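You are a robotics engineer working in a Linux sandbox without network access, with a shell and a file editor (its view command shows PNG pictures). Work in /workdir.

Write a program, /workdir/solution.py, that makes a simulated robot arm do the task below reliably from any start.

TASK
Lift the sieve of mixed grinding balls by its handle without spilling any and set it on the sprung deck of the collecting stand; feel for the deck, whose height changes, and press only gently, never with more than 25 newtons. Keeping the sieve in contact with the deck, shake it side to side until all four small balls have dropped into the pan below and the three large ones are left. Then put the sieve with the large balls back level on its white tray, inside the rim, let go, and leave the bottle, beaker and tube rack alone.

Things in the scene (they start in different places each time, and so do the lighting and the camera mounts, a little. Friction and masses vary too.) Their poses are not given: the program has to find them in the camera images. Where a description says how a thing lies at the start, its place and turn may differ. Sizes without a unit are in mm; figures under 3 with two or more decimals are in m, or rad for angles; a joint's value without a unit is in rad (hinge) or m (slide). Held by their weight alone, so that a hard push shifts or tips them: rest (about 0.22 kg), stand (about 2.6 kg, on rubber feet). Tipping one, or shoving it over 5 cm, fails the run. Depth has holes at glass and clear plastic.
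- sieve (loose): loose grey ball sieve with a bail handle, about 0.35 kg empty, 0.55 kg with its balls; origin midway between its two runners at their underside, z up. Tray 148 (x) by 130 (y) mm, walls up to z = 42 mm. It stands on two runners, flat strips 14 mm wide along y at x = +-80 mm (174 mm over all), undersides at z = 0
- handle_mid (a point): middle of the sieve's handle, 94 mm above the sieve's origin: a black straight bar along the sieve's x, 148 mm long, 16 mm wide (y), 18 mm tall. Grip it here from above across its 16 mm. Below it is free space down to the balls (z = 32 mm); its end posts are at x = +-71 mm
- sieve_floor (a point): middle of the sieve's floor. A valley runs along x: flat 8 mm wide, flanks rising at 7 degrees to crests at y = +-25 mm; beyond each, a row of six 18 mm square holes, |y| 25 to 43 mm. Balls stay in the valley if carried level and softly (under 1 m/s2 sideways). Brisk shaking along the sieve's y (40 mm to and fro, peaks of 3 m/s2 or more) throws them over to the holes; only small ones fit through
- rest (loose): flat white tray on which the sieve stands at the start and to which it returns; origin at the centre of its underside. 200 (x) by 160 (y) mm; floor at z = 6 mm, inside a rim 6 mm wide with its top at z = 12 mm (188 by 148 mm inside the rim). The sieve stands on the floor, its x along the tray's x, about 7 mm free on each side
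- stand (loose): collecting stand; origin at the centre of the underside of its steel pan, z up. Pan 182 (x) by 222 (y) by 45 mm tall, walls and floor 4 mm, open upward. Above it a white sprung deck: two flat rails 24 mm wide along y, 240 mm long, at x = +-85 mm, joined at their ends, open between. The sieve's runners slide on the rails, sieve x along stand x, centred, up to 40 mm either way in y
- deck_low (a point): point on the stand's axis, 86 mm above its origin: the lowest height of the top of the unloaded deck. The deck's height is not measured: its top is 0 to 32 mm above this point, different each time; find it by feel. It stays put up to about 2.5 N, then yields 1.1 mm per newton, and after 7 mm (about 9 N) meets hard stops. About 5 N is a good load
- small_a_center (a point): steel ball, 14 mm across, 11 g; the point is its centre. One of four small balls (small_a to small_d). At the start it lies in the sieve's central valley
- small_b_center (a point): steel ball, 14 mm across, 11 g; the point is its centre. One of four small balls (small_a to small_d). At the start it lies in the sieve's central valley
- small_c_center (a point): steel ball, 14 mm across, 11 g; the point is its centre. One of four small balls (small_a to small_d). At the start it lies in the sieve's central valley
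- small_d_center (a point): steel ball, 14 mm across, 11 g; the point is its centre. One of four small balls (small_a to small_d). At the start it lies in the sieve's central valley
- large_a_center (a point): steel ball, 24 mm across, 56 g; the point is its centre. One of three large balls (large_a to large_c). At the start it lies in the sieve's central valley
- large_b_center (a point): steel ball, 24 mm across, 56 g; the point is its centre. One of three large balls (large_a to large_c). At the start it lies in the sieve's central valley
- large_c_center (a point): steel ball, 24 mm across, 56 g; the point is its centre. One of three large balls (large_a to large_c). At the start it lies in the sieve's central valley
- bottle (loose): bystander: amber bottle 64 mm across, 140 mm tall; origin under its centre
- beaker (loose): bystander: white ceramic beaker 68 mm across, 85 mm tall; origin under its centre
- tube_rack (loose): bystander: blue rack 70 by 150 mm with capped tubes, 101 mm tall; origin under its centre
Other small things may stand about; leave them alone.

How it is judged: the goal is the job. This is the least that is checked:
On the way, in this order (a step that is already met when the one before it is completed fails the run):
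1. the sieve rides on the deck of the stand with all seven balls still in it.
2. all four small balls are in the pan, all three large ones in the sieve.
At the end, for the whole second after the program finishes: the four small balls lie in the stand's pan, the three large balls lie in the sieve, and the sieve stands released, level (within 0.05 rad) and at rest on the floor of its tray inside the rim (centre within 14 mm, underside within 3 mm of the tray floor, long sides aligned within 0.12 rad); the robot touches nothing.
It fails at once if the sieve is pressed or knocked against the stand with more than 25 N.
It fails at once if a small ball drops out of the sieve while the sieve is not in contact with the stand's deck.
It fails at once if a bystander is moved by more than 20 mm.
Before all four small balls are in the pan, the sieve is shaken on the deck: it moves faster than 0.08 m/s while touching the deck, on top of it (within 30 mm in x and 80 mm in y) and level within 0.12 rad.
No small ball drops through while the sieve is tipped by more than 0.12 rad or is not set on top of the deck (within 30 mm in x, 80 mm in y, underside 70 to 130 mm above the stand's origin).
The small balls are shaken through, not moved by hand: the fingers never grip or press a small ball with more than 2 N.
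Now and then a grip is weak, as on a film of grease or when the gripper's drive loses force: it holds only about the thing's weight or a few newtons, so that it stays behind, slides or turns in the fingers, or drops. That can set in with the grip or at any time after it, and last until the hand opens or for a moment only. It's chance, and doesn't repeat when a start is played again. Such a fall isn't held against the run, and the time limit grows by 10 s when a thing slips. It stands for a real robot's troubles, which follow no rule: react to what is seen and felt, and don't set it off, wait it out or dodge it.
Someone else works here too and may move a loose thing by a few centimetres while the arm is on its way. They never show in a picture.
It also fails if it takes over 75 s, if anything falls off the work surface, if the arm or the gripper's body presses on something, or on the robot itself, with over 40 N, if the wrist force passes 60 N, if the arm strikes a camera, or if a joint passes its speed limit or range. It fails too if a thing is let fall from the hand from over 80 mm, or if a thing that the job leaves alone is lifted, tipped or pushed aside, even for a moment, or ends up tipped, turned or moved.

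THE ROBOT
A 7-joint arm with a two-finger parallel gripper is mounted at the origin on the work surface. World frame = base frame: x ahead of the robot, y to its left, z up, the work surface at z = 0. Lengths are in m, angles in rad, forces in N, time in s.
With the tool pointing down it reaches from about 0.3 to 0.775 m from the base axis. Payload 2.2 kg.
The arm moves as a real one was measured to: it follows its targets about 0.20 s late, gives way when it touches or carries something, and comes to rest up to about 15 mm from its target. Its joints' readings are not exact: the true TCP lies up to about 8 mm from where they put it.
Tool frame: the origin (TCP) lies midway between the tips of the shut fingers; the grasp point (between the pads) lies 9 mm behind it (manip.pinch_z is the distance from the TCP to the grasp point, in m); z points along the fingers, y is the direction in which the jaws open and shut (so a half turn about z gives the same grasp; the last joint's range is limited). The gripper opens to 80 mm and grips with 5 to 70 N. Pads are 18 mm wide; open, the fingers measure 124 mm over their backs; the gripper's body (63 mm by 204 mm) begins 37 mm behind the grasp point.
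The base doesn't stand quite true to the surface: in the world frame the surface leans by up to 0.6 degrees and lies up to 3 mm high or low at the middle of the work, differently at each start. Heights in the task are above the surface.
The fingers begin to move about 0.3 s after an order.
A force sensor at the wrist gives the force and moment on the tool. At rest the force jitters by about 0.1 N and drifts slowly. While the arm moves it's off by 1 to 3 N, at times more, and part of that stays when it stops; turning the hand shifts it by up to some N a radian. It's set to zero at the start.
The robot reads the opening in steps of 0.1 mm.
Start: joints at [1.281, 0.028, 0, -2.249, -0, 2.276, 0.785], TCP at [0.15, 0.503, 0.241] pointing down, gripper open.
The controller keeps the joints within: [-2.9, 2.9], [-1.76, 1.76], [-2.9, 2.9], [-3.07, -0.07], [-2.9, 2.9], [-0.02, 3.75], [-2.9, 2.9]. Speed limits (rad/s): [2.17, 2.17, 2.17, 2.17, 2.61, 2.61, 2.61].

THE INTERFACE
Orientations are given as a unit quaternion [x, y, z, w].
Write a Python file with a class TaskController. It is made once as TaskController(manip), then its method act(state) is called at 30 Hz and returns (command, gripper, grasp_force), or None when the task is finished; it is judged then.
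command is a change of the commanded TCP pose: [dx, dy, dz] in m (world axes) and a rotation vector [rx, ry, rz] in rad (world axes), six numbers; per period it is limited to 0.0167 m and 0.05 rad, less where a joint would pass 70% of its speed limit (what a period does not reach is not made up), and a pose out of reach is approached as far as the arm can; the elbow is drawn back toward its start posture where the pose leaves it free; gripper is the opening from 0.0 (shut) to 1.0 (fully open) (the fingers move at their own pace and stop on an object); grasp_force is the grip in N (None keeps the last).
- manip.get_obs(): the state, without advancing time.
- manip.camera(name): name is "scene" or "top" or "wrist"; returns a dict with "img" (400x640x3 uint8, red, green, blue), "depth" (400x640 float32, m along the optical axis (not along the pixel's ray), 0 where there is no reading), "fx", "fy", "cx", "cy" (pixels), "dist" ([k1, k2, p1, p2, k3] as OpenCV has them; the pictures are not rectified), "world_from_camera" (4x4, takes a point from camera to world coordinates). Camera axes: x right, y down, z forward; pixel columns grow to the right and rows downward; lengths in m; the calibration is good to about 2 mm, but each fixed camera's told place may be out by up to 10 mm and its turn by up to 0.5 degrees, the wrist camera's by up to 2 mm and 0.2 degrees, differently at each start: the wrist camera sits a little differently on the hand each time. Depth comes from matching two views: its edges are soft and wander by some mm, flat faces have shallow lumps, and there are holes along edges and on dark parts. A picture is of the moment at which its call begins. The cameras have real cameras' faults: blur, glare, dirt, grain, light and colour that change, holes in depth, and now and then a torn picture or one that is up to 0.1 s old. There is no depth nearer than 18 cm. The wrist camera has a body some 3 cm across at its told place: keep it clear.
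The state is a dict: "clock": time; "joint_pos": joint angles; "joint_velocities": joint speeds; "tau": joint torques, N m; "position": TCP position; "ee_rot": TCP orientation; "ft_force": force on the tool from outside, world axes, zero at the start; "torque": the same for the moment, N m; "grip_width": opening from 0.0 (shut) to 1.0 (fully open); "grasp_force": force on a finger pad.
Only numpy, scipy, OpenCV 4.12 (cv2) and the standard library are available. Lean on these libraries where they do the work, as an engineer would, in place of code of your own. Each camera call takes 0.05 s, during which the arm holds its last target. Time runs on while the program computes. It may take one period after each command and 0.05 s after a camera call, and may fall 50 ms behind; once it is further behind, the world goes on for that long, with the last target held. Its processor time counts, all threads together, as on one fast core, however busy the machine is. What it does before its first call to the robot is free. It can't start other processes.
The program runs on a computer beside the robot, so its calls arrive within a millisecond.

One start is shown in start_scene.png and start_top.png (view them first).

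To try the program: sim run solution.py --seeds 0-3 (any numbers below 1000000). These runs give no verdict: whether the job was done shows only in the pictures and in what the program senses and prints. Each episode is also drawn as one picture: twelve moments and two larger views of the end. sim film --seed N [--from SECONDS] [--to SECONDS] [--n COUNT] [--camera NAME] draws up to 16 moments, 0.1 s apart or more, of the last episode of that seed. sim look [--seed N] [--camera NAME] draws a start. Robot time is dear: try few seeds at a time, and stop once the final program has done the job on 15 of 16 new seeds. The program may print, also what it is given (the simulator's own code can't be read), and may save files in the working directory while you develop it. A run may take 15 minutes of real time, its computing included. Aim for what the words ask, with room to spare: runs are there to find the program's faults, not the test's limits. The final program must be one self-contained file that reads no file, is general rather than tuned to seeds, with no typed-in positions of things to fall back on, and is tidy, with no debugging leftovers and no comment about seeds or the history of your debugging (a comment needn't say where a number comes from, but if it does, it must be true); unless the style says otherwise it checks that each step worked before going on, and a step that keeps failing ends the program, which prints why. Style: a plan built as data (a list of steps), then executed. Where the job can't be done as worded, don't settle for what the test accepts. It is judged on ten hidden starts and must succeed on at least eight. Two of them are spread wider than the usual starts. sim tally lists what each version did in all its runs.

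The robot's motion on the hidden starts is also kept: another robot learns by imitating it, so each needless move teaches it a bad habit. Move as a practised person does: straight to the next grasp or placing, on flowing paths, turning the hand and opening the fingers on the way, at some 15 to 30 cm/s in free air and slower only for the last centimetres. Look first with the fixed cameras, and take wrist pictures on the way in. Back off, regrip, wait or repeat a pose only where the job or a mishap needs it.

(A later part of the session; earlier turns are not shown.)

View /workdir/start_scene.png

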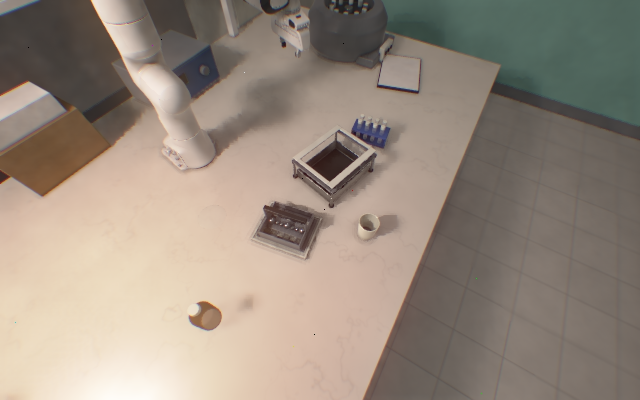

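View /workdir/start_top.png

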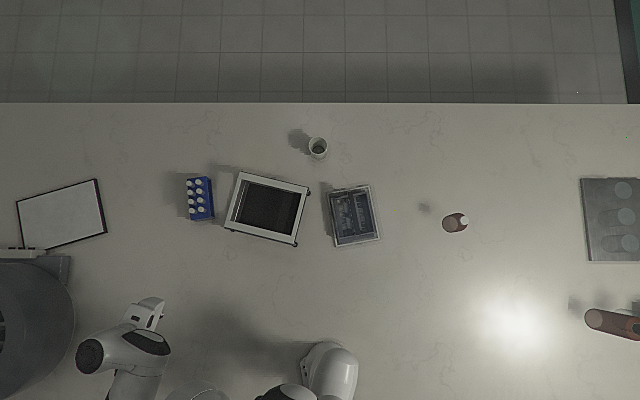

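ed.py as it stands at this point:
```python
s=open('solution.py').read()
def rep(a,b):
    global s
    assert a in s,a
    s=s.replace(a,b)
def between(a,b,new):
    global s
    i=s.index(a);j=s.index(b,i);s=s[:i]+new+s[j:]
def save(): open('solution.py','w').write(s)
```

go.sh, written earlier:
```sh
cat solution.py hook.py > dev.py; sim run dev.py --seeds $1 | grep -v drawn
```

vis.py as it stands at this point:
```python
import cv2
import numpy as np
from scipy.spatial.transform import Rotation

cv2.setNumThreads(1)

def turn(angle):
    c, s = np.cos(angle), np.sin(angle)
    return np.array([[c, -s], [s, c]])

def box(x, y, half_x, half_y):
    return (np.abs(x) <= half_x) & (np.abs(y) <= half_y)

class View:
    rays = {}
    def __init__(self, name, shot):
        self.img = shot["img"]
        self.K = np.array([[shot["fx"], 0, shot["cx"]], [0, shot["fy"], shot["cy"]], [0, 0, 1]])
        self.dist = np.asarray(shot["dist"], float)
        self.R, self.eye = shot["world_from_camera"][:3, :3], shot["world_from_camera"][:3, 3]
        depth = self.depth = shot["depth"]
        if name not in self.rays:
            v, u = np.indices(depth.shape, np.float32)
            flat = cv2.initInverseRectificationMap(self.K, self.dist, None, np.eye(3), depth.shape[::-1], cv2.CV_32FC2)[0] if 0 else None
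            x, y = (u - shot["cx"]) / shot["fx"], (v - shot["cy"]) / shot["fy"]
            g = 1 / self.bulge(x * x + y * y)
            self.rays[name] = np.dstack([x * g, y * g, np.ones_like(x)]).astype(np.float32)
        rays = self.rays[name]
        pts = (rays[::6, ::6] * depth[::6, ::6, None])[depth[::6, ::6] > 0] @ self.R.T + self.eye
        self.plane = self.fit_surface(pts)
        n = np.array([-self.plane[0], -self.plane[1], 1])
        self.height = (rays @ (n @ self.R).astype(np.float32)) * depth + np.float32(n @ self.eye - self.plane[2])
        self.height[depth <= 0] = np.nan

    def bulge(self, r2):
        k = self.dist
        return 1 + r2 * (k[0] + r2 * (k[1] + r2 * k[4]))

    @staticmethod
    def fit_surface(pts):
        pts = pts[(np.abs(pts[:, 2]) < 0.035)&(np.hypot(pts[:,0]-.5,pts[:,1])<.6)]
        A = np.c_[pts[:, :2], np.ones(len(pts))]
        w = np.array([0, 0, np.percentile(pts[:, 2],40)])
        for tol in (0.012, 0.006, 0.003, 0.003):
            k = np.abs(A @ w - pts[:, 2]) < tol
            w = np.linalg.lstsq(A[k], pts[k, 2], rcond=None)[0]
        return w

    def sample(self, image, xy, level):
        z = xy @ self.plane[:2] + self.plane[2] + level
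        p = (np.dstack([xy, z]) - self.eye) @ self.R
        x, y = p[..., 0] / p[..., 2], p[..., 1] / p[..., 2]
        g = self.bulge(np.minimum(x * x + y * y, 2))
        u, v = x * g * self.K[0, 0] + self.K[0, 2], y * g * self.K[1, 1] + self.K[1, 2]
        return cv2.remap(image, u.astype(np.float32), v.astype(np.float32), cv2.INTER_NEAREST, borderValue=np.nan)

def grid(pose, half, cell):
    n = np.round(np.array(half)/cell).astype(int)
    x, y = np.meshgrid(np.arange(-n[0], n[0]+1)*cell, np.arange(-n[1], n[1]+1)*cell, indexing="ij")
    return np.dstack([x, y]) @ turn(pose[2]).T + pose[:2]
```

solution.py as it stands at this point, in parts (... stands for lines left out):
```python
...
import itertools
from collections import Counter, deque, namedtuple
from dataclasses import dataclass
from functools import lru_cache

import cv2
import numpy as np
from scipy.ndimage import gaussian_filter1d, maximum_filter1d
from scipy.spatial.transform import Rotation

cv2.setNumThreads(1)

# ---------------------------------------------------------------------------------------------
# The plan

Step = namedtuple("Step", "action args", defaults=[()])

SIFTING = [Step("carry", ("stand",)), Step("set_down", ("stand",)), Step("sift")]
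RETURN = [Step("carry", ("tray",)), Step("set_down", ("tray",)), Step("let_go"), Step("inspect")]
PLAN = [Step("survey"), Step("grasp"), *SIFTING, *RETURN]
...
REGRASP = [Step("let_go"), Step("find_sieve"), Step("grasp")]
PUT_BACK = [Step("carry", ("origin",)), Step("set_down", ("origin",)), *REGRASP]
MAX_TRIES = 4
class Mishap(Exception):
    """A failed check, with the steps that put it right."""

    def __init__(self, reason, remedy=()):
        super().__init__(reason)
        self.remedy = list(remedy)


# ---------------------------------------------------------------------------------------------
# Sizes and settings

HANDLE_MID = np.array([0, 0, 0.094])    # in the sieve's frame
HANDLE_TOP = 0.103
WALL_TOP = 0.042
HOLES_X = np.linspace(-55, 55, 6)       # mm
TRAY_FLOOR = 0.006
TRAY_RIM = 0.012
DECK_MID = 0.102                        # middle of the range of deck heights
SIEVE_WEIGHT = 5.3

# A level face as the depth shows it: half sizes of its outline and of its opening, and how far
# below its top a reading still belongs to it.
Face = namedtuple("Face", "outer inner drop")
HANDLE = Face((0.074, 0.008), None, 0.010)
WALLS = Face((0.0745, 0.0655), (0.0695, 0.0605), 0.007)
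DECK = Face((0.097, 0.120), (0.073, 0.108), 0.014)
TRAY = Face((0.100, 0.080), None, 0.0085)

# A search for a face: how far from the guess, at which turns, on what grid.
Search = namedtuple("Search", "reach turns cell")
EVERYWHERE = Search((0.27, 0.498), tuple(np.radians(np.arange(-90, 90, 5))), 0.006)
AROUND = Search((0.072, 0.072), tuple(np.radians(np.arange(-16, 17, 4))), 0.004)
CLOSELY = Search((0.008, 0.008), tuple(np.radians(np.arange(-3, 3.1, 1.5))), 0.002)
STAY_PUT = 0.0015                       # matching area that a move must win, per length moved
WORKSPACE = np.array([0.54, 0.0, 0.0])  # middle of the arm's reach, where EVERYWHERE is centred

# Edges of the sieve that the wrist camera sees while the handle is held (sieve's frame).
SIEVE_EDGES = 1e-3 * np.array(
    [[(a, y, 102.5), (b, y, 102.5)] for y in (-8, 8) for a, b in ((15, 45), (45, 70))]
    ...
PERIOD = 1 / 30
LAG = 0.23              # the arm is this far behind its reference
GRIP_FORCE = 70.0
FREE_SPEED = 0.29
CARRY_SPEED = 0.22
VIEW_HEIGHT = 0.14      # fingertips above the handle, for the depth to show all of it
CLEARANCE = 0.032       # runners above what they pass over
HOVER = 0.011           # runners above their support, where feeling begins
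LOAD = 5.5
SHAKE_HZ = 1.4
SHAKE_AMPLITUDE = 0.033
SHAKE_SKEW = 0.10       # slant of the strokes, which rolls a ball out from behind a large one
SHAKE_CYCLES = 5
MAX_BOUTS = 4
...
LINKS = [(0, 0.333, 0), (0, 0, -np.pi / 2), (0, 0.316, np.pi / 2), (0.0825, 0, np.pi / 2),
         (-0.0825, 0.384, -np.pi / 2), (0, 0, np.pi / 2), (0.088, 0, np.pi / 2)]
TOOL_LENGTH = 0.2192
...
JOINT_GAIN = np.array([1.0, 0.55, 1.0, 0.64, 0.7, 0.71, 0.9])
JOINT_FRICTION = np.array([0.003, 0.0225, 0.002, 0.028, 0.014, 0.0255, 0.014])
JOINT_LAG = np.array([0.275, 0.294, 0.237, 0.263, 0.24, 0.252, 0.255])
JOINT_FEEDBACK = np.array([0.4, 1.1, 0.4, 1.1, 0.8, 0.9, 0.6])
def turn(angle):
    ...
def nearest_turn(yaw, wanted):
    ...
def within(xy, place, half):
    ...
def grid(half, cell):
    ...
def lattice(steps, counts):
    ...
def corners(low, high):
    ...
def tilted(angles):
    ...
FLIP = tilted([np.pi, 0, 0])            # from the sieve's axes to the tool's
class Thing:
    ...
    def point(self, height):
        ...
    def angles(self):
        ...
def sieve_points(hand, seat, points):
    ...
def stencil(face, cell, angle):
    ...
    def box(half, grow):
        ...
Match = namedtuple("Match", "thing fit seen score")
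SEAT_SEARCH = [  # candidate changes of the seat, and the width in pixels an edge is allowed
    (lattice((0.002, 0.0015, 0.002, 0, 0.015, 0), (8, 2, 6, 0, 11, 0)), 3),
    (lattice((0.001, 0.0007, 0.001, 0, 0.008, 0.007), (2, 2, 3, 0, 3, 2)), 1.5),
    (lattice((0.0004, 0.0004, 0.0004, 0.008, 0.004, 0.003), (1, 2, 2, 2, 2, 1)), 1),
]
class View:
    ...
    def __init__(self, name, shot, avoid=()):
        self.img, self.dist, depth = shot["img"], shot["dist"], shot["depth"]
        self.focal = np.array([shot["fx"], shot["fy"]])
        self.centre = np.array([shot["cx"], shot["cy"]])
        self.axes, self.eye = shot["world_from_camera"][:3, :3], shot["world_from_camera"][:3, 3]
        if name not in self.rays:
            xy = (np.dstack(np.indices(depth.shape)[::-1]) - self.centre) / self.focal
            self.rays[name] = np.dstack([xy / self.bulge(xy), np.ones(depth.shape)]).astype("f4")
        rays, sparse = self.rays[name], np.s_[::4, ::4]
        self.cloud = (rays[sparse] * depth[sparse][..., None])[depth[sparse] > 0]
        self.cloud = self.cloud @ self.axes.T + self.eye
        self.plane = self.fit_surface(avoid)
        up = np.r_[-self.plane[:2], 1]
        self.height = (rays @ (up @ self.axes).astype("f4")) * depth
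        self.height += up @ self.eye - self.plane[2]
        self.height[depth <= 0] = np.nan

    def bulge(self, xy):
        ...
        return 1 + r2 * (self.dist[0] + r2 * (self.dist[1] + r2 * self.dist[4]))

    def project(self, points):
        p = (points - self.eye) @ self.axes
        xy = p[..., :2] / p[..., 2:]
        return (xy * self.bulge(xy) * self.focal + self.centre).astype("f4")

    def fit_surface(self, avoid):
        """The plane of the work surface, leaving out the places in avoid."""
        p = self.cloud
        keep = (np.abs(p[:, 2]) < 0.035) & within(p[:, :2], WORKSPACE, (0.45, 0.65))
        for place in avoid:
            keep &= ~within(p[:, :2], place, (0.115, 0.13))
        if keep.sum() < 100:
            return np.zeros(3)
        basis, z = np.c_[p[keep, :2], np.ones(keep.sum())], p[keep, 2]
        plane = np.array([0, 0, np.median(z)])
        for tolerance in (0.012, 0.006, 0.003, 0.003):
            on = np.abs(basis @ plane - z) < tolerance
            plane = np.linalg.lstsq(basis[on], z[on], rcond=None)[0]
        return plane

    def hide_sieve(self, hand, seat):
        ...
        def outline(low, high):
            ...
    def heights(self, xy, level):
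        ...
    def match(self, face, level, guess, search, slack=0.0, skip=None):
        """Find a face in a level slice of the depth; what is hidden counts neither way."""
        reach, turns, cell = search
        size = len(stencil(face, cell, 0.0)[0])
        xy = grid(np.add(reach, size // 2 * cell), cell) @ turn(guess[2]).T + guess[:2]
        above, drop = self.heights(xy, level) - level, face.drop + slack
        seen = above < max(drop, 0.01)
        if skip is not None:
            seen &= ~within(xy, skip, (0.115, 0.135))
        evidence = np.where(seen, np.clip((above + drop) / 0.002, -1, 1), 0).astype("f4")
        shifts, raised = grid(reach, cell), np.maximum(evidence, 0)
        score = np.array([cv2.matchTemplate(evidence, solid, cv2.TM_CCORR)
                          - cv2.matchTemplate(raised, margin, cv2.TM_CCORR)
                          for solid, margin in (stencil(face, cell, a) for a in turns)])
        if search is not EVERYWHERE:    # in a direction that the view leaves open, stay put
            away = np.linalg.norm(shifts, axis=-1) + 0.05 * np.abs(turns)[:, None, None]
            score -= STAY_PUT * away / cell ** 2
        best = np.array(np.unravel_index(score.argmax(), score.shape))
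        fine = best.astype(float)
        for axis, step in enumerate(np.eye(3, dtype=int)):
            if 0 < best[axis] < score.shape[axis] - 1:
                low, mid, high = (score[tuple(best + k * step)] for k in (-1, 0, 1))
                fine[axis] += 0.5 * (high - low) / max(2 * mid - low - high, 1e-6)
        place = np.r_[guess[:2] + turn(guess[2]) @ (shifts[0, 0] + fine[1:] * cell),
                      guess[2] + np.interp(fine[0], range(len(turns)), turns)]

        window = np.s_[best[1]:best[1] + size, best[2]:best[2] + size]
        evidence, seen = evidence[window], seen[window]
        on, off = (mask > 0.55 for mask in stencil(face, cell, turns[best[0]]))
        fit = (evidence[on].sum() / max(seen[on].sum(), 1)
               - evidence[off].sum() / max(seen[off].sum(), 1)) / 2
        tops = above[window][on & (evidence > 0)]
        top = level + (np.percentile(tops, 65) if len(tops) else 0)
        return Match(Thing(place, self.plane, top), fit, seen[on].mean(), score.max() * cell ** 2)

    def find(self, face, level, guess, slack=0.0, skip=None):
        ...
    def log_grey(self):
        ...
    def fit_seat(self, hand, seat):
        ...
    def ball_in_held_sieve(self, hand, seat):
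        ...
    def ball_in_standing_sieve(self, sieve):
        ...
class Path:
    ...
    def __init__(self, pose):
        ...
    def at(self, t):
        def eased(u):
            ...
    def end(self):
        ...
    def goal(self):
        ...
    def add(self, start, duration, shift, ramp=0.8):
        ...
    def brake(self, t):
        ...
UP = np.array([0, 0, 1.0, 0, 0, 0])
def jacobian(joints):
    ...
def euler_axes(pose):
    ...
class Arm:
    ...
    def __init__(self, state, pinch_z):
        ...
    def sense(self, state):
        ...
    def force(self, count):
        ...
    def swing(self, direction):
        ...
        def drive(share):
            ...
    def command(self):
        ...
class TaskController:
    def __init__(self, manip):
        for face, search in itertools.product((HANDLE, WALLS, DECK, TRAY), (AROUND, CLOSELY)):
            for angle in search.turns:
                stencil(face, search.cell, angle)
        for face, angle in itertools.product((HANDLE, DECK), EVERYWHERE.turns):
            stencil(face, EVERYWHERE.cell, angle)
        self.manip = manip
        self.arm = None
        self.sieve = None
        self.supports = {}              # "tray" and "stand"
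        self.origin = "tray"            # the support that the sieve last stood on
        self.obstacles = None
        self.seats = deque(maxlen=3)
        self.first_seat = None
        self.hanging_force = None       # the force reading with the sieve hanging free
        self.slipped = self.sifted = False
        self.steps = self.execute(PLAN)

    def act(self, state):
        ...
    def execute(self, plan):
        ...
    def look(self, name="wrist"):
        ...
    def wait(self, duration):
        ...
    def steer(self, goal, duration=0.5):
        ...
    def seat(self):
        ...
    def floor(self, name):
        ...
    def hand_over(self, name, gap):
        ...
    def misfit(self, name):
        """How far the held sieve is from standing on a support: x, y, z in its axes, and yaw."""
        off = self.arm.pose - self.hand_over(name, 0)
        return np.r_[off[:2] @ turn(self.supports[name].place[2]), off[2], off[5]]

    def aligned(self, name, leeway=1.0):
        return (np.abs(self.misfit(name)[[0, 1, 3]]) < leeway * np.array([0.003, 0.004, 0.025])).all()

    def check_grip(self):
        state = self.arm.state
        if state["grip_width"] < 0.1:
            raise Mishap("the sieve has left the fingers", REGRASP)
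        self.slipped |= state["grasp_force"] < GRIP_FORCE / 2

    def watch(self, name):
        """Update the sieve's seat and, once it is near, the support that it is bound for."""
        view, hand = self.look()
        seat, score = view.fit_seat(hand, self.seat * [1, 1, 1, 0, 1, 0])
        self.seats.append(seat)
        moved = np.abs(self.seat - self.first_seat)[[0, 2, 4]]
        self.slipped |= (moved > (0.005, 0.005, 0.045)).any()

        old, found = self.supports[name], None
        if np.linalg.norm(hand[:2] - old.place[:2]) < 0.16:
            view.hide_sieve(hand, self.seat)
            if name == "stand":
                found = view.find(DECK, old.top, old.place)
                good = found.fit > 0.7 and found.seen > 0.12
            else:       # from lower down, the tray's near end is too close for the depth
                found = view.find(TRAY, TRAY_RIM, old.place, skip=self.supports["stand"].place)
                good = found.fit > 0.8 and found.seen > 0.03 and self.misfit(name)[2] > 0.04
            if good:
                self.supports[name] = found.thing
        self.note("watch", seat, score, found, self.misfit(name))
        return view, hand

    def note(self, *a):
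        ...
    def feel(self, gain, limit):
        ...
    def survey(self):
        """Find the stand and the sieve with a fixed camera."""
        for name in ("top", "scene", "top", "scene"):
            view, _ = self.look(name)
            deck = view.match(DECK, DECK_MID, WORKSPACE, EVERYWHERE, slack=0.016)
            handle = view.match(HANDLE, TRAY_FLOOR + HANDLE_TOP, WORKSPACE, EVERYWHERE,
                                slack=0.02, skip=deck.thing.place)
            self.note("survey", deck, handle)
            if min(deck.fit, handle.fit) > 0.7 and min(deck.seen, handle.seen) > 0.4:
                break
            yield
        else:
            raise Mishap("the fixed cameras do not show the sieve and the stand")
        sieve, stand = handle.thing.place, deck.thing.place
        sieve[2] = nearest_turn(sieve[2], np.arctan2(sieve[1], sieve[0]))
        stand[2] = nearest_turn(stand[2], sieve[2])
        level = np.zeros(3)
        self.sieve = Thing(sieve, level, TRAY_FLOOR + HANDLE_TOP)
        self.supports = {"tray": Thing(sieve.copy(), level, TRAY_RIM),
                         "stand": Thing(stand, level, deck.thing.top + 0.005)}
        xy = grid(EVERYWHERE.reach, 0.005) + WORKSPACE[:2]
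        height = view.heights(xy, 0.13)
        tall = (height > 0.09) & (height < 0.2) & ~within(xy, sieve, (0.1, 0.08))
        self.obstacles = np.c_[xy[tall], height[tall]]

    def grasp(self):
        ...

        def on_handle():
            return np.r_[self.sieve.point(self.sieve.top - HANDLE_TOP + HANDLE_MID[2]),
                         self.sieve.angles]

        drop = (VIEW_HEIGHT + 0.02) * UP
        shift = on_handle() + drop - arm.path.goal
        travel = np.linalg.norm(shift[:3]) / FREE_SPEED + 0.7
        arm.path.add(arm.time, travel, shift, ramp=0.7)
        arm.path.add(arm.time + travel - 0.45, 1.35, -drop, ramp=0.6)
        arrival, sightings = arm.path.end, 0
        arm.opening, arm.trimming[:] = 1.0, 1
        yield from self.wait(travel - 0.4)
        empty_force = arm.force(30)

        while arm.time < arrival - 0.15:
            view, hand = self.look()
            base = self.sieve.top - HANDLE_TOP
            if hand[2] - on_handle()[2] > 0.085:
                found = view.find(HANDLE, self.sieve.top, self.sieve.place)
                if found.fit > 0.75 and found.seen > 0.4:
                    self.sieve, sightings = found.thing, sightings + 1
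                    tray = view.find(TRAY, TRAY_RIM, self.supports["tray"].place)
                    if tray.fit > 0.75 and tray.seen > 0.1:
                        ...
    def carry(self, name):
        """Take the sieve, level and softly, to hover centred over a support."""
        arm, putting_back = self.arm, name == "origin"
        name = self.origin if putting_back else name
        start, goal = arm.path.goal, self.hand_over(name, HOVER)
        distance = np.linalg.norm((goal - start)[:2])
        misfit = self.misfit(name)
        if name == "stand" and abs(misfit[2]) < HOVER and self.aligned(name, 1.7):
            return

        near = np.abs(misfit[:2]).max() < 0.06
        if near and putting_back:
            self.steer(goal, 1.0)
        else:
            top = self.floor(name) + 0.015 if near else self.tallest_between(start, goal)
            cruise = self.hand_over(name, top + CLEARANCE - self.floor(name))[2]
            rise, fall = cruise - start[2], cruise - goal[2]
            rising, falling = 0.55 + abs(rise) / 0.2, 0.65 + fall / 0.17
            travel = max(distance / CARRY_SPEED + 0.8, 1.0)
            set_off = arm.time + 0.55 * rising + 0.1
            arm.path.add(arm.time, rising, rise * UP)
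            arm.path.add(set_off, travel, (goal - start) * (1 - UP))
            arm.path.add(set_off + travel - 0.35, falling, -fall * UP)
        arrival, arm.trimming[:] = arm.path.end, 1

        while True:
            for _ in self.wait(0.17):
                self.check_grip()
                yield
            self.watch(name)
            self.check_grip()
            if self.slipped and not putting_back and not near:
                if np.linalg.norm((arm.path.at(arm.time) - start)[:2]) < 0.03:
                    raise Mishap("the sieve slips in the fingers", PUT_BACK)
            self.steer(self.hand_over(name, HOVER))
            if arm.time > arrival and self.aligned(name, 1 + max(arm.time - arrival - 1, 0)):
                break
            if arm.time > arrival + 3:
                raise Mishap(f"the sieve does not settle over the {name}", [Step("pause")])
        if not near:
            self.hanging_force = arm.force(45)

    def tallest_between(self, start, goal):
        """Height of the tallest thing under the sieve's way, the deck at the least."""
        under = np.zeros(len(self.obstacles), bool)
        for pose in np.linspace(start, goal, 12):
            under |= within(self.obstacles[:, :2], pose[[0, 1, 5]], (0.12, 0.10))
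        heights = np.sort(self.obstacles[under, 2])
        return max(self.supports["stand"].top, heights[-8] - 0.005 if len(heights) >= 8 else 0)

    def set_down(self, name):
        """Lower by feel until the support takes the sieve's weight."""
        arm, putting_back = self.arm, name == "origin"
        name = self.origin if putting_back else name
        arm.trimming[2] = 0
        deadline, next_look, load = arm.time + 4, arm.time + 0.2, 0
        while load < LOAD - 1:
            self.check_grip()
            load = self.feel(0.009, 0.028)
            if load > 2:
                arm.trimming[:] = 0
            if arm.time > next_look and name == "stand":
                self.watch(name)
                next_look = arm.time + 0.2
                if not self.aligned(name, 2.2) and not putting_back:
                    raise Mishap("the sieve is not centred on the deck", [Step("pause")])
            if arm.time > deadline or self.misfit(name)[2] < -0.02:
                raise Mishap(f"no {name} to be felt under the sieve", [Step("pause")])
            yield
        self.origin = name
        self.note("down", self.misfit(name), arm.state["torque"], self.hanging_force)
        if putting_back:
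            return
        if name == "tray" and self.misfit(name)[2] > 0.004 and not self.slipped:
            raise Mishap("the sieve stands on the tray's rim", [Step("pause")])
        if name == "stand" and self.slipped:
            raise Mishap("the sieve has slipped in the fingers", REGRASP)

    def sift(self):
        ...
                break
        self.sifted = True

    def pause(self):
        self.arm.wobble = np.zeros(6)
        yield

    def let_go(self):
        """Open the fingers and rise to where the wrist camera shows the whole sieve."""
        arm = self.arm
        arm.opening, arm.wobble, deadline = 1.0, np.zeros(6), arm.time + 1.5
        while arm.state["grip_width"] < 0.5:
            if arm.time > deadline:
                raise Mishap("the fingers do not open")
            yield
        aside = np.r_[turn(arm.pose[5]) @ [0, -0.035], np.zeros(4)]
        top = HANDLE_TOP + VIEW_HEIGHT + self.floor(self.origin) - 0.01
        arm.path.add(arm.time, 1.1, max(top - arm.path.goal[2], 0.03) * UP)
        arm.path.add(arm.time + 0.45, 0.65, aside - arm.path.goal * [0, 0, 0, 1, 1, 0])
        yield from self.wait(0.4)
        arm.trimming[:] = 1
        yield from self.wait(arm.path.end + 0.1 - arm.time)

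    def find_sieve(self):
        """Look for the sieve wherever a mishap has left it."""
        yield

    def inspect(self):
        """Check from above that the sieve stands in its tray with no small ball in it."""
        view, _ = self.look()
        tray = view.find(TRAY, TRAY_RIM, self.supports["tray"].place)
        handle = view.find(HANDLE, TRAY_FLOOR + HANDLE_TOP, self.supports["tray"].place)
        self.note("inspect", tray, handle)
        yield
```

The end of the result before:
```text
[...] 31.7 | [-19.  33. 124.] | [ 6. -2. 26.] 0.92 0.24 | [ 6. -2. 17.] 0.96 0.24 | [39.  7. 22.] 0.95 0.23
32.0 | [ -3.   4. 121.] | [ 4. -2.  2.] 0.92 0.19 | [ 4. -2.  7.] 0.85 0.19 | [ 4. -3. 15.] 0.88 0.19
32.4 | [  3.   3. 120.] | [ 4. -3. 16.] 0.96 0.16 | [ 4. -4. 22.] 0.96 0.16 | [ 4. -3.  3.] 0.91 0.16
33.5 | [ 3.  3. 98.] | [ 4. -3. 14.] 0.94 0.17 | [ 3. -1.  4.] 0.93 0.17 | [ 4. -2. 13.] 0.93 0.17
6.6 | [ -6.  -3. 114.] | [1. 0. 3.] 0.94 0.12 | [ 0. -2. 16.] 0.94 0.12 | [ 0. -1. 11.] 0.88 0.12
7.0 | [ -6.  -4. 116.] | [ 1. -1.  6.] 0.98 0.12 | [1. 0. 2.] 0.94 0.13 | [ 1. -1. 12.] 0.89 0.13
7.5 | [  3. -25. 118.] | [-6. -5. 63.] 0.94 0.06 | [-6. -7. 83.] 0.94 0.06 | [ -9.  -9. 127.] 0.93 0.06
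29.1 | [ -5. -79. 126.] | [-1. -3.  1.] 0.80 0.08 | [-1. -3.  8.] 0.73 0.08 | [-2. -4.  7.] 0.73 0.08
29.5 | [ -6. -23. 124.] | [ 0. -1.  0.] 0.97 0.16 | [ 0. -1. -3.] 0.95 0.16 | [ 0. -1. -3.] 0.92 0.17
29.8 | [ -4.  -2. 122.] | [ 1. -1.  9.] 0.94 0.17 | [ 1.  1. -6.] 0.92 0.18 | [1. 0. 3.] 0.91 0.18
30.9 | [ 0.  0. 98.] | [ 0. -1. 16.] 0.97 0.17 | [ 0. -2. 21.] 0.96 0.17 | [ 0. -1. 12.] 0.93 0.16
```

```bash
cd /workdir; python3 - <<'E'
from ed import *
rep('''        if skip is not None:
            seen &= ~within(xy, skip, (0.115, 0.135))''','''        if skip is not None:
            seen &= ~skip(xy)''')
rep('slack=0.02, skip=deck.thing.place)','slack=0.02, skip=lambda xy: within(xy, deck.thing.place, STAND_HALF))')
rep('skip=self.supports["stand"].place)','skip=self.cluttered)')
rep('found.seen > 0.03 and','found.seen > 0.05 and')
rep('self.supports["tray"].place)\n                    if tray','self.supports["tray"].place,\n                                     skip=self.cluttered)\n                    if tray')
rep('within(p[:, :2], place, (0.115, 0.13))','within(p[:, :2], place, STAND_HALF)')
rep('SIEVE_WEIGHT = 5.3','STAND_HALF = (0.115, 0.135)             # footprint, feet and a margin included\nSIEVE_WEIGHT = 5.3')
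between('        rays, sparse =','        up = np.r_','''        rays = self.rays[name]
        self.depth, self.name = depth, name
        self.plane = self.fit_surface(avoid)
''')
rep('''    def fit_surface(self, avoid):''','''    def cloud(self, stride):
        rays, depth = self.rays[self.name][::stride, ::stride], self.depth[::stride, ::stride]
        return (rays * depth[..., None])[depth > 0] @ self.axes.T + self.eye

    def fit_surface(self, avoid):''')
rep('p = self.cloud\n','p = self.cloud(6)\n')
between('        xy = grid(EVERYWHERE.reach, 0.005)','    def grasp','''        self.bystanders = Bystanders(view, sieve, stand)

''')
between('    def tallest_between','    def set_down','')
rep('self.tallest_between(start, goal)','max(\n                self.supports["stand"].top, self.bystanders.tallest_between(start, goal))')
rep('self.obstacles = None','self.bystanders = None')
rep('''    def check_grip(self):''','''    def cluttered(self, xy):
        """Where things other than the tray may show at the tray's height."""
        return self.bystanders.near(xy) | within(xy, self.supports["stand"].place, STAND_HALF)

    def check_grip(self):''')
rep('''# ---------------------------------------------------------------------------------------------
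# Moving''','''class Bystanders:
    """A height map of the tall things around the sieve and the stand."""

    CELL = 0.01

    def __init__(self, view, sieve, stand):
        self.xy = grid((0.4, 0.7), self.CELL) + WORKSPACE[:2]
        points = view.cloud(1)
        points = points[(points[:, 2] > 0.03) & (points[:, 2] < 0.22)]
        xy, height = points[:, :2], points[:, 2] - points[:, :2] @ view.plane[:2] - view.plane[2]
        keep = (height > 0.05) & ~within(xy, sieve, (0.095, 0.08)) & ~within(xy, stand, STAND_HALF)
        self.height, count = np.zeros((2, *self.xy.shape[:2]))
        np.maximum.at(self.height, self.index(xy[keep]), height[keep])
        np.add.at(count, self.index(xy[keep]), 1)
        self.height[count < 4] = 0
        self.spread = maximum_filter(self.height, 7)

    def index(self, xy):
        cells = np.rint((xy - self.xy[0, 0]) / self.CELL).astype(int)
        return tuple(np.clip(cells[..., i], 0, self.xy.shape[i] - 1) for i in (0, 1))

    def near(self, xy):
        return self.spread[self.index(xy)] > 0

    def tallest_between(self, start, goal):
        return max(self.spread[within(self.xy, pose[[0, 1, 5]], (0.09, 0.07))].max(initial=0)
                   for pose in np.linspace(start, goal, 12))


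# ---------------------------------------------------------------------------------------------
# Moving''')
rep('gaussian_filter1d, maximum_filter1d','gaussian_filter1d, maximum_filter, maximum_filter1d')
between('    def let_go','    def inspect','''    def let_go(self):
        """Open the fingers and rise to where the wrist camera shows the whole sieve."""
        arm = self.arm
        arm.opening, arm.wobble, deadline = 1.0, np.zeros(6), arm.time + 1.5
        while arm.state["grip_width"] < 0.3:
            if arm.time > deadline:
                raise Mishap("the fingers do not open")
            yield
        place, stand = self.sieve.place, self.supports["stand"]
        floor = stand.top if within(place[:2], stand.place, (0.17, 0.18)) else 0
        height = floor + HANDLE_TOP + VIEW_HEIGHT
        beside = place[:2] + turn(place[2]) @ [0, -0.035]   # the handle then hides no ball
        shift = np.r_[beside, height, 0, 0, place[2]] - arm.path.goal
        arm.path.add(arm.time, 1.1, shift * UP)
        arm.path.add(arm.time + 0.45, 0.5 + np.linalg.norm(shift[:2]) / 0.2, shift * (1 - UP))
        yield from self.wait(0.3)
        arm.trimming[:] = 1
        yield from self.wait(arm.path.end + 0.15 - arm.time)

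    def find_sieve(self):
        """Look for the handle wherever a mishap has left it: on the tray, surface or stand."""
        stand = self.supports["stand"]
        levels = np.arange(HANDLE_TOP + 0.003, stand.top + HANDLE_TOP + 0.015, 0.015)
        for name in ("wrist", "wrist", "scene", "top"):
            view, _ = self.look(name)
            guess, search = (self.sieve.place, NEARBY) if name == "wrist" else (WORKSPACE, EVERYWHERE)
            matches = [view.match(HANDLE, level, guess, search, slack=0.008,
                                  skip=self.cluttered if level < stand.top + 0.04 else None)
                       for level in levels]
            best = max(matches, key=lambda match: match.score)
            self.note("find", name, best)
            if best.fit > 0.7 and best.seen > 0.5:
                best.thing.place[2] = nearest_turn(best.thing.place[2], self.sieve.place[2])
                self.sieve = best.thing
                self.origin = "stand" if self.sieve.top > stand.top + HANDLE_TOP / 2 else "tray"
                return
            yield
        raise Mishap("no camera shows the sieve standing upright")

''')
rep('CLOSELY = Search','NEARBY = Search((0.12, 0.12), tuple(np.radians(np.arange(-45, 46, 5))), 0.004)\nCLOSELY = Search')
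rep('''        self.slipped |= state["grasp_force"] < GRIP_FORCE / 2''','''        self.sieve.place = self.arm.pose[[0, 1, 5]]
        self.slipped |= state["grasp_force"] < GRIP_FORCE / 2''')
rep('''        travel = np.linalg.norm(shift[:3]) / FREE_SPEED + 0.7''','''        travel = np.linalg.norm(shift[:3]) / FREE_SPEED + 0.7''')
save()
E
bash go.sh 1,3,5; for d in $(ls -td data/run_* | head -3); do echo $d; cut -c1-170 $d/notes | grep -v None; done
```

```text
seed 1: ran (24.03 s, 0.72 s of it while the program computed)
  peaks (forces smoothed over 0.04 s; joint_speed as a share of its limit): {'wrist_N': 8.66, 'joint_speed': 0.34}
  printed:
    Done: the small balls are sifted out and the sieve is back on its tray.
    /workdir/data/run_187205_655
seed 3: ran (24.41 s, 0.97 s of it while the program computed)
  peaks (forces smoothed over 0.04 s; joint_speed as a share of its limit): {'wrist_N': 8.64, 'joint_speed': 0.35}; upsets: ['stand was moved 25 mm at 1.6 s']
  printed:
    Done: the small balls are sifted out and the sieve is back on its tray.
    /workdir/data/run_187236_657
seed 5: ran (24.9 s, 0.9 s of it while the program computed)
  peaks (forces smoothed over 0.04 s; joint_speed as a share of its limit): {'wrist_N': 11.85, 'joint_speed': 0.34}
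  printed:
    Done: the small balls are sifted out and the sieve is back on its tray.
    /workdir/data/run_187260_656
3 run
data/run_187260_656
0.05 survey <[520 300 -237] top 98.0 fit 0.85 seen 0.89> <[556 -216 -130] top 97.0 fit 0.74 seen 0.93>
3.25 grasp <[572 -222 -89] top 108.8 fit 1.00 seen 0.65> [521 -159 262 -8.3 -0.0 -29]
3.47 grasp <[572 -225 -94] top 108.7 fit 0.95 seen 0.81> [544 -199 260 -11.1 3.2 -104]
3.67 grasp <[569 -225 -87] top 108.7 fit 0.98 seen 0.81> [558 -215 252 -9.5 4.7 -126]
3.88 grasp <[569 -225 -89] top 108.6 fit 0.99 seen 0.83> [570 -220 220 -3.2 0.2 -109]
4.09 grasp <[570 -225 -94] top 108.7 fit 0.98 seen 0.43> [574 -225 174 -12.2 4.2 -101]
4.33 grasp <[570 -225 -88] top 47.1 fit 0.57 seen 0.58> [571 -225 129 -6.1 -0.3 -101]
5.59 seat [-2.2 0.0 2.9 0.0 -2.1 0.0] [-5.2 -1.4 1.9 -8.0 -8.1 -7.0] [-4.8 -1.1 1.7 -8.0 -1.1 -7.0]
8.84 watch [-4.8 -0.7 1.3 -8.0 -2.1 -10.0] 0.71 <[524 291 -236] top 102.1 fit 0.85 seen 0.17> [27 -103 31 35]
9.07 watch [-4.8 -0.8 1.3 -8.0 -2.1 -7.0] 0.72 <[525 302 -233] top 102.3 fit 0.89 seen 0.23> [15.8 -72 27 19.7]
9.32 watch [-5.8 -0.7 0.5 -8.0 -14.1 -14.0] 0.65 <[525 298 -211] top 102.3 fit 0.85 seen 0.31> [1.7 -29 29 -13.3]
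9.55 watch [-4.8 -1.5 1.3 0.0 -2.1 -7.0] 0.68 <[526 302 -210] top 102.3 fit 0.86 seen 0.50> [-3.5 -12.6 31 -16.1]
9.78 watch [-5.2 -1.6 1.5 0.0 -6.1 -7.0] 0.66 <[527 303 -207] top 102.3 fit 0.80 seen 0.54> [-6.1 -6.9 24 -13.8]
10.02 watch [-5.2 -0.7 0.5 -8.0 -10.1 -10.0] 0.67 <[526 303 -204] top 102.1 fit 0.76 seen 0.28> [-2.3 -4.8 11.8 -15.3]
10.25 watch [-4.8 -1.4 1.7 -8.0 -6.1 -3.0] 0.69 <[526 303 -204] top 102.1 fit 0.78 seen 0.27> [-1.9 -3.1 8.5 -13.9]
10.53 watch [-4.8 -2.1 1.9 0.0 -6.1 -4.0] 0.72 <[526 303 -201] top 102.1 fit 0.82 seen 0.28> [0.8 0.6 12.9 -11.3]
10.82 watch [-4.8 -2.1 1.7 0.0 -6.1 0.0] 0.72 <[526 303 -201] top 102.1 fit 0.78 seen 0.27> [0.6 -1.3 8.0 -4.8]
11.08 watch [-4.8 -2.1 2.7 0.0 -6.1 -7.0] 0.73 <[527 303 -206] top 102.0 fit 0.79 seen 0.25> [-0.5 -1.5 3.2 1.7]
11.33 watch [-4.8 -2.1 1.9 0.0 -2.1 -3.0] 0.72 <[527 303 -207] top 102.2 fit 0.83 seen 0.25> [0.0 -0.7 -0.7 4.6]
11.60 watch [-4.8 -2.1 2.3 8.0 -2.1 -3.0] 0.71 <[527 303 -206] top 101.9 fit 0.81 seen 0.24> [0.3 -0.3 -0.5 3.5]
11.87 watch [-4.8 -2.2 2.7 8.0 1.9 -4.0] 0.72 <[528 303 -206] top 100.2 fit 0.71 seen 0.25> [-0.7 -0.5 -0.6 4.2]
11.93 down [-0.6 -0.5 -0.9 4.2] [-42 -17.6 -52] -5.18
16.05 watch [-4.8 -2.1 1.9 8.0 -2.1 3.0] 0.74 <[529 303 -204] top 98.4 fit 0.71 seen 0.24> [-1.1 -0.0 -0.9 12.4]
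16.10 watch [-4.8 -2.1 1.9 8.0 -2.1 3.0] 0.74 <[528 303 -205] top 98.5 fit 0.79 seen 0.25> [-0.2 0.2 -1.3 19.7]
19.09 watch [-4.8 -1.1 1.3 0.0 -9.1 0.0] 0.75 <[569 -226 -90] top 6.4 fit 0.94 seen 0.59> [-28 117 125 -27]
19.34 watch [-4.8 -1.1 1.3 0.0 -9.1 0.0] 0.75 <[567 -227 -83] top 6.7 fit 0.96 seen 0.38> [-16.8 66 124 -21]
19.59 watch [-0.8 -4.8 7.9 -8.0 66 11.0] 0.46 <[569 -230 -62] top 9.3 fit 0.89 seen 0.10> [-9.5 25 127 -37]
19.82 watch [-5.2 -1.1 1.7 0.0 -13.1 -3.0] 0.75 <[567 -228 -90] top 8.6 fit 0.96 seen 0.12> [-2.9 4.4 125 -4.1]
20.07 watch [-4.8 -1.1 1.3 0.0 -9.1 0.0] 0.76 <[567 -228 -93] top 8.2 fit 0.99 seen 0.12> [-2.5 -0.1 113 15.1]
20.32 watch [-4.8 -1.1 1.3 0.0 -9.1 0.0] 0.75 <[566 -226 -92] top 9.7 fit 0.98 seen 0.10> [1.6 -2.2 75 12.5]
20.57 watch [-5.2 -1.1 1.7 0.0 -13.1 -3.0] 0.72 <[566 -226 -95] top 8.9 fit 0.98 seen 0.11> [-1.8 -1.0 31 5.9]
20.82 watch [-5.2 -1.1 1.7 0.0 -13.1 -3.0] 0.64 <[566 -226 -84] top 6.4 fit 0.96 seen 0.04> [-0.7 -0.9 15.7 1.6]
21.73 down [-0.8 1.0 -1.6 5.5] [-178 57 -143] -5.09
23.51 inspect <[565 -230 -89] top 15.4 fit 0.93 seen 0.55> <[566 -230 -79] top 108.6 fit 0.95 seen 0.82>
data/run_187236_657
0.05 survey <[455 185 -169] top 109.8 fit 0.91 seen 0.79> <[564 -245 68] top 93.9 fit 0.83 seen 0.90>
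3.35 grasp <[572 -242 57] top 109.3 fit 1.00 seen 0.78> [529 -188 262 -9.1 2.5 149]
3.57 grasp <[570 -244 55] top 109.3 fit 0.97 seen 0.86> [552 -227 260 -10.1 6.3 87]
3.77 grasp <[570 -245 58] top 109.3 fit 1.00 seen 0.82> [565 -242 251 -8.7 7.5 60]
3.98 grasp <[569 -245 56] top 109.3 fit 1.00 seen 0.84> [573 -243 220 -8.1 -4.5 47]
4.18 grasp <[569 -244 67] top 109.3 fit 0.94 seen 0.44> [573 -244 176 -14.1 -3.8 44]
4.38 grasp <[571 -244 63] top 47.4 fit 0.60 seen 0.64> [570 -245 138 -10.2 -5.9 46]
5.65 seat [-2.3 0.0 1.7 0.0 1.6 0.0] [-3.3 -1.8 0.9 0.0 -5.4 -14.0] [-3.3 -1.1 0.3 -8.0 -6.4 -7.0]
8.40 watch [-2.9 -1.0 1.5 0.0 -1.4 -10.0] 0.71 <[442 188 -142] top 114.7 fit 0.80 seen 0.16> [72 -137 33 55]
8.63 watch [-2.9 -1.0 1.1 0.0 -1.4 -10.0] 0.73 <[441 188 -181] top 114.6 fit 0.83 seen 0.17> [59 -95 33 70]
8.88 watch [-2.9 -1.0 0.7 0.0 -1.4 -7.0] 0.71 <[447 212 -149] top 114.7 fit 0.87 seen 0.24> [25 -65 30 26]
9.13 watch [-2.9 -1.4 1.1 0.0 -1.4 -7.0] 0.65 <[446 210 -151] top 114.8 fit 0.87 seen 0.32> [-1.3 -30 29 10.3]
9.37 watch [-2.9 -1.0 0.7 0.0 -1.4 -14.0] 0.66 <[447 212 -151] top 115.0 fit 0.89 seen 0.43> [-5.8 -21 29 -2.9]
9.62 watch [-3.3 -1.0 0.7 0.0 -5.4 -10.0] 0.65 <[447 214 -151] top 114.7 fit 0.81 seen 0.40> [-6.2 -3.2 18.1 2.9]
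9.85 watch [-2.9 -0.7 0.9 -8.0 -1.4 -14.0] 0.65 <[447 214 -148] top 114.8 fit 0.83 seen 0.27> [-2.9 -0.7 6.6 -6.3]
10.12 watch [-2.9 -1.9 1.1 8.0 -1.4 -17.0] 0.63 <[447 214 -145] top 114.7 fit 0.83 seen 0.27> [-0.9 -0.9 9.0 -10.6]
10.38 watch [-2.9 -1.9 1.3 8.0 -1.4 -17.0] 0.64 <[446 214 -145] top 114.8 fit 0.83 seen 0.27> [-1.8 0.5 9.2 -7.9]
10.67 watch [-2.9 -1.2 1.1 0.0 -1.4 -14.0] 0.65 <[446 214 -142] top 114.8 fit 0.85 seen 0.27> [-0.2 -0.4 5.2 -9.5]
10.93 watch [-2.9 -1.2 1.1 0.0 -1.4 -14.0] 0.65 <[447 214 -143] top 114.8 fit 0.85 seen 0.26> [-0.3 0.7 -0.5 -3.6]
11.20 watch [-2.9 -1.6 1.1 0.0 -1.4 -7.0] 0.66 <[447 214 -144] top 114.5 fit 0.85 seen 0.26> [0.4 0.8 -0.7 -2.0]
11.47 watch [-2.9 -1.2 1.1 0.0 2.6 -11.0] 0.65 <[448 214 -144] top 112.8 fit 0.77 seen 0.25> [-0.2 0.9 -0.9 2.0]
11.62 down [-0.2 0.9 -1.8 2.0] [2.1 361 -10.1] -5.09
15.74 watch [-2.9 -1.3 1.5 8.0 2.6 -4.0] 0.63 <[448 213 -145] top 111.1 fit 0.75 seen 0.25> [0.3 2.1 -0.7 13.4]
15.79 watch [-2.9 -1.4 1.5 8.0 -1.4 -4.0] 0.62 <[448 214 -144] top 111.0 fit 0.84 seen 0.26> [1.2 1.9 -0.2 14.8]
18.53 watch [-3.3 -0.8 0.9 8.0 -5.4 0.0] 0.69 <[577 -245 74] top 6.6 fit 0.92 seen 0.55> [-32 123 138 -66]
18.77 watch [-2.9 -1.2 0.7 8.0 -1.4 3.0] 0.72 <[575 -247 76] top 6.7 fit 0.95 seen 0.41> [-21 82 136 -46]
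19.00 watch [-3.3 -1.2 0.5 8.0 -5.4 3.0] 0.72 <[577 -248 79] top 7.8 fit 0.92 seen 0.16> [-10.4 37 138 -28]
19.23 watch [-3.3 -1.3 0.3 8.0 -5.4 3.0] 0.71 <[576 -247 59] top 9.7 fit 0.92 seen 0.09> [-4.2 4.6 137 4.8]
19.48 watch [-2.9 -1.3 1.3 8.0 -1.4 3.0] 0.72 <[576 -247 64] top 10.2 fit 0.98 seen 0.09> [-2.6 1.0 128 6.8]
19.73 watch [-3.3 -0.9 0.3 8.0 -9.4 0.0] 0.71 <[575 -246 70] top 10.2 fit 0.97 seen 0.08> [1.7 1.1 97 0.2]
19.98 watch [-3.3 -1.3 0.7 8.0 -5.4 3.0] 0.68 <[575 -246 71] top 9.2 fit 0.96 seen 0.09> [-1.6 0.8 47 -9.5]
20.23 watch [-2.9 -0.6 1.1 0.0 2.6 -3.0] 0.67 <[570 -250 79] top 6.6 fit 0.94 seen 0.05> [-0.0 1.2 21 -9.9]
20.48 watch [-2.9 -0.9 1.5 0.0 2.6 0.0] 0.63 <[572 -246 82] top 6.5 fit 0.98 seen 0.02> [-0.0 1.4 10.7 -8.2]
21.23 down [0.5 1.0 -0.4 -0.8] [-89 361 -72] -4.77
23.02 inspect <[575 -250 78] top 15.5 fit 0.91 seen 0.57> <[575 -248 81] top 109.3 fit 0.95 seen 0.81>
data/run_187205_655
0.05 survey <[432 118 -37] top 97.8 fit 0.84 seen 0.87> <[557 -241 240] top 97.7 fit 0.82 seen 0.98>
3.33 grasp <[570 -258 240] top 108.8 fit 0.99 seen 0.86> [523 -186 262 -8.8 3.5 305]
3.54 grasp <[569 -260 235] top 108.9 fit 1.00 seen 0.90> [543 -219 259 -10.2 11.4 262]
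3.74 grasp <[570 -262 239] top 109.0 fit 0.97 seen 0.91> [560 -241 254 -10.7 6.8 233]
3.96 grasp <[569 -262 239] top 109.1 fit 0.99 seen 0.94> [568 -257 223 -8.0 15.2 226]
4.16 grasp <[568 -262 242] top 109.1 fit 1.00 seen 0.45> [572 -262 179 -14.8 22 225]
4.38 grasp <[569 -262 243] top 47.3 fit 0.56 seen 0.59> [571 -261 134 -12.6 13.6 227]
5.64 seat [-2.5 0.0 0.4 0.0 5.1 0.0] [-3.1 0.8 -1.2 -8.0 1.1 -7.0] [-3.1 0.8 -0.8 -8.0 1.1 -10.0]
8.39 watch [-3.1 1.0 -0.8 -8.0 1.1 -10.0] 0.67 <[449 130 -54] top 102.5 fit 0.86 seen 0.18> [22 -104 29 97]
8.64 watch [-3.1 0.6 -0.8 -8.0 1.1 -4.0] 0.63 <[448 102 -34] top 102.7 fit 0.89 seen 0.31> [-0.3 -29 28 42]
8.89 watch [-3.1 0.9 -1.6 -8.0 1.1 -7.0] 0.64 <[450 108 -20.0] top 102.7 fit 0.88 seen 0.56> [-10.8 3.7 29 -5.7]
9.14 watch [-3.1 -0.3 -0.4 0.0 1.1 -7.0] 0.66 <[451 109 -23] top 102.7 fit 0.94 seen 0.48> [-8.3 7.2 30 -18.4]
9.39 watch [-3.1 -0.2 -0.4 0.0 1.1 -7.0] 0.65 <[449 108 -20] top 102.6 fit 0.88 seen 0.45> [-2.0 -1.8 17.8 -18.8]
9.64 watch [-3.1 -0.2 -0.4 0.0 1.1 -7.0] 0.66 <[449 108 -17.6] top 102.6 fit 0.80 seen 0.29> [-0.4 -0.1 10.0 -12.1]
9.91 watch [-3.1 -0.2 -0.4 0.0 1.1 -7.0] 0.65 <[449 108 -16.7] top 102.6 fit 0.82 seen 0.29> [0.3 2.2 10.4 -8.2]
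10.19 watch [-3.1 -0.2 -0.4 0.0 1.1 -7.0] 0.66 <[448 108 -16.1] top 102.6 fit 0.81 seen 0.28> [0.2 1.0 8.0 -10.6]
10.46 watch [-3.1 0.2 -1.2 0.0 1.1 -7.0] 0.65 <[449 108 -14.1] top 102.6 fit 0.82 seen 0.26> [-1.1 1.3 2.5 -9.8]
10.72 watch [-3.1 -0.6 -0.4 8.0 -2.9 -4.0] 0.69 <[450 108 -17.7] top 102.5 fit 0.82 seen 0.26> [-0.6 1.2 -0.8 -4.8]
10.99 watch [-3.1 -0.2 0.0 8.0 1.1 -10.0] 0.70 <[450 108 -17.1] top 102.1 fit 0.81 seen 0.26> [-0.7 1.3 -1.2 -3.7]
11.24 watch [-3.1 -0.6 0.0 8.0 1.1 -7.0] 0.71 <[450 108 -16.9] top 100.0 fit 0.72 seen 0.25> [-1.0 0.7 -0.6 -3.1]
11.36 down [-1.0 0.8 -1.0 -2.8] [112 316 -78] -6.37
15.47 watch [-3.1 -0.2 -0.6 8.0 -6.9 3.0] 0.71 <[449 108 -24] top 100.8 fit 0.83 seen 0.25> [-0.8 4.5 -0.4 10.3]
15.58 watch [-3.1 -0.2 -0.4 8.0 -6.9 -3.0] 0.70 <[450 108 -21] top 100.8 fit 0.82 seen 0.26> [-1.6 4.7 -0.7 10.9]
18.07 watch [-3.1 0.5 -1.0 0.0 -6.9 0.0] 0.69 <[576 -265 248] top 6.6 fit 0.95 seen 0.56> [-8.8 101 125 -72]
18.32 watch [-3.1 0.5 -0.8 0.0 -6.9 3.0] 0.68 <[576 -266 250] top 8.2 fit 0.96 seen 0.26> [-2.0 50 127 -38]
18.57 watch [-3.1 0.9 -1.2 -8.0 -6.9 3.0] 0.68 <[575 -266 252] top 8.1 fit 0.95 seen 0.12> [-0.4 12.8 126 -14.8]
18.80 watch [-3.1 0.5 -1.4 0.0 -6.9 0.0] 0.68 <[574 -267 248] top 8.7 fit 0.98 seen 0.09> [1.2 1.7 124 -2.0]
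19.05 watch [-3.1 0.5 -0.8 0.0 -6.9 3.0] 0.70 <[574 -266 247] top 8.1 fit 0.96 seen 0.10> [2.0 1.4 102 3.7]
19.28 watch [-3.1 0.9 -1.2 -8.0 -2.9 3.0] 0.65 <[573 -265 247] top 8.2 fit 0.96 seen 0.10> [1.2 -0.3 62 2.1]
19.53 watch [-3.1 0.5 -0.4 0.0 -2.9 3.0] 0.64 <[570 -263 221] top 6.9 fit 0.90 seen 0.09> [-1.2 0.7 23 0.0]
19.78 watch [-3.1 0.5 -1.2 0.0 -2.9 0.0] 0.62 <[574 -265 259] top 6.5 fit 0.98 seen 0.03> [0.6 0.8 11.2 1.3]
20.82 down [0.5 1.5 -1.6 1.3] [4.1 351 -107] -5.39
22.60 inspect <[573 -269 256] top 15.3 fit 0.92 seen 0.61> <[575 -266 247] top 109.0 fit 0.99 seen 0.90>
```

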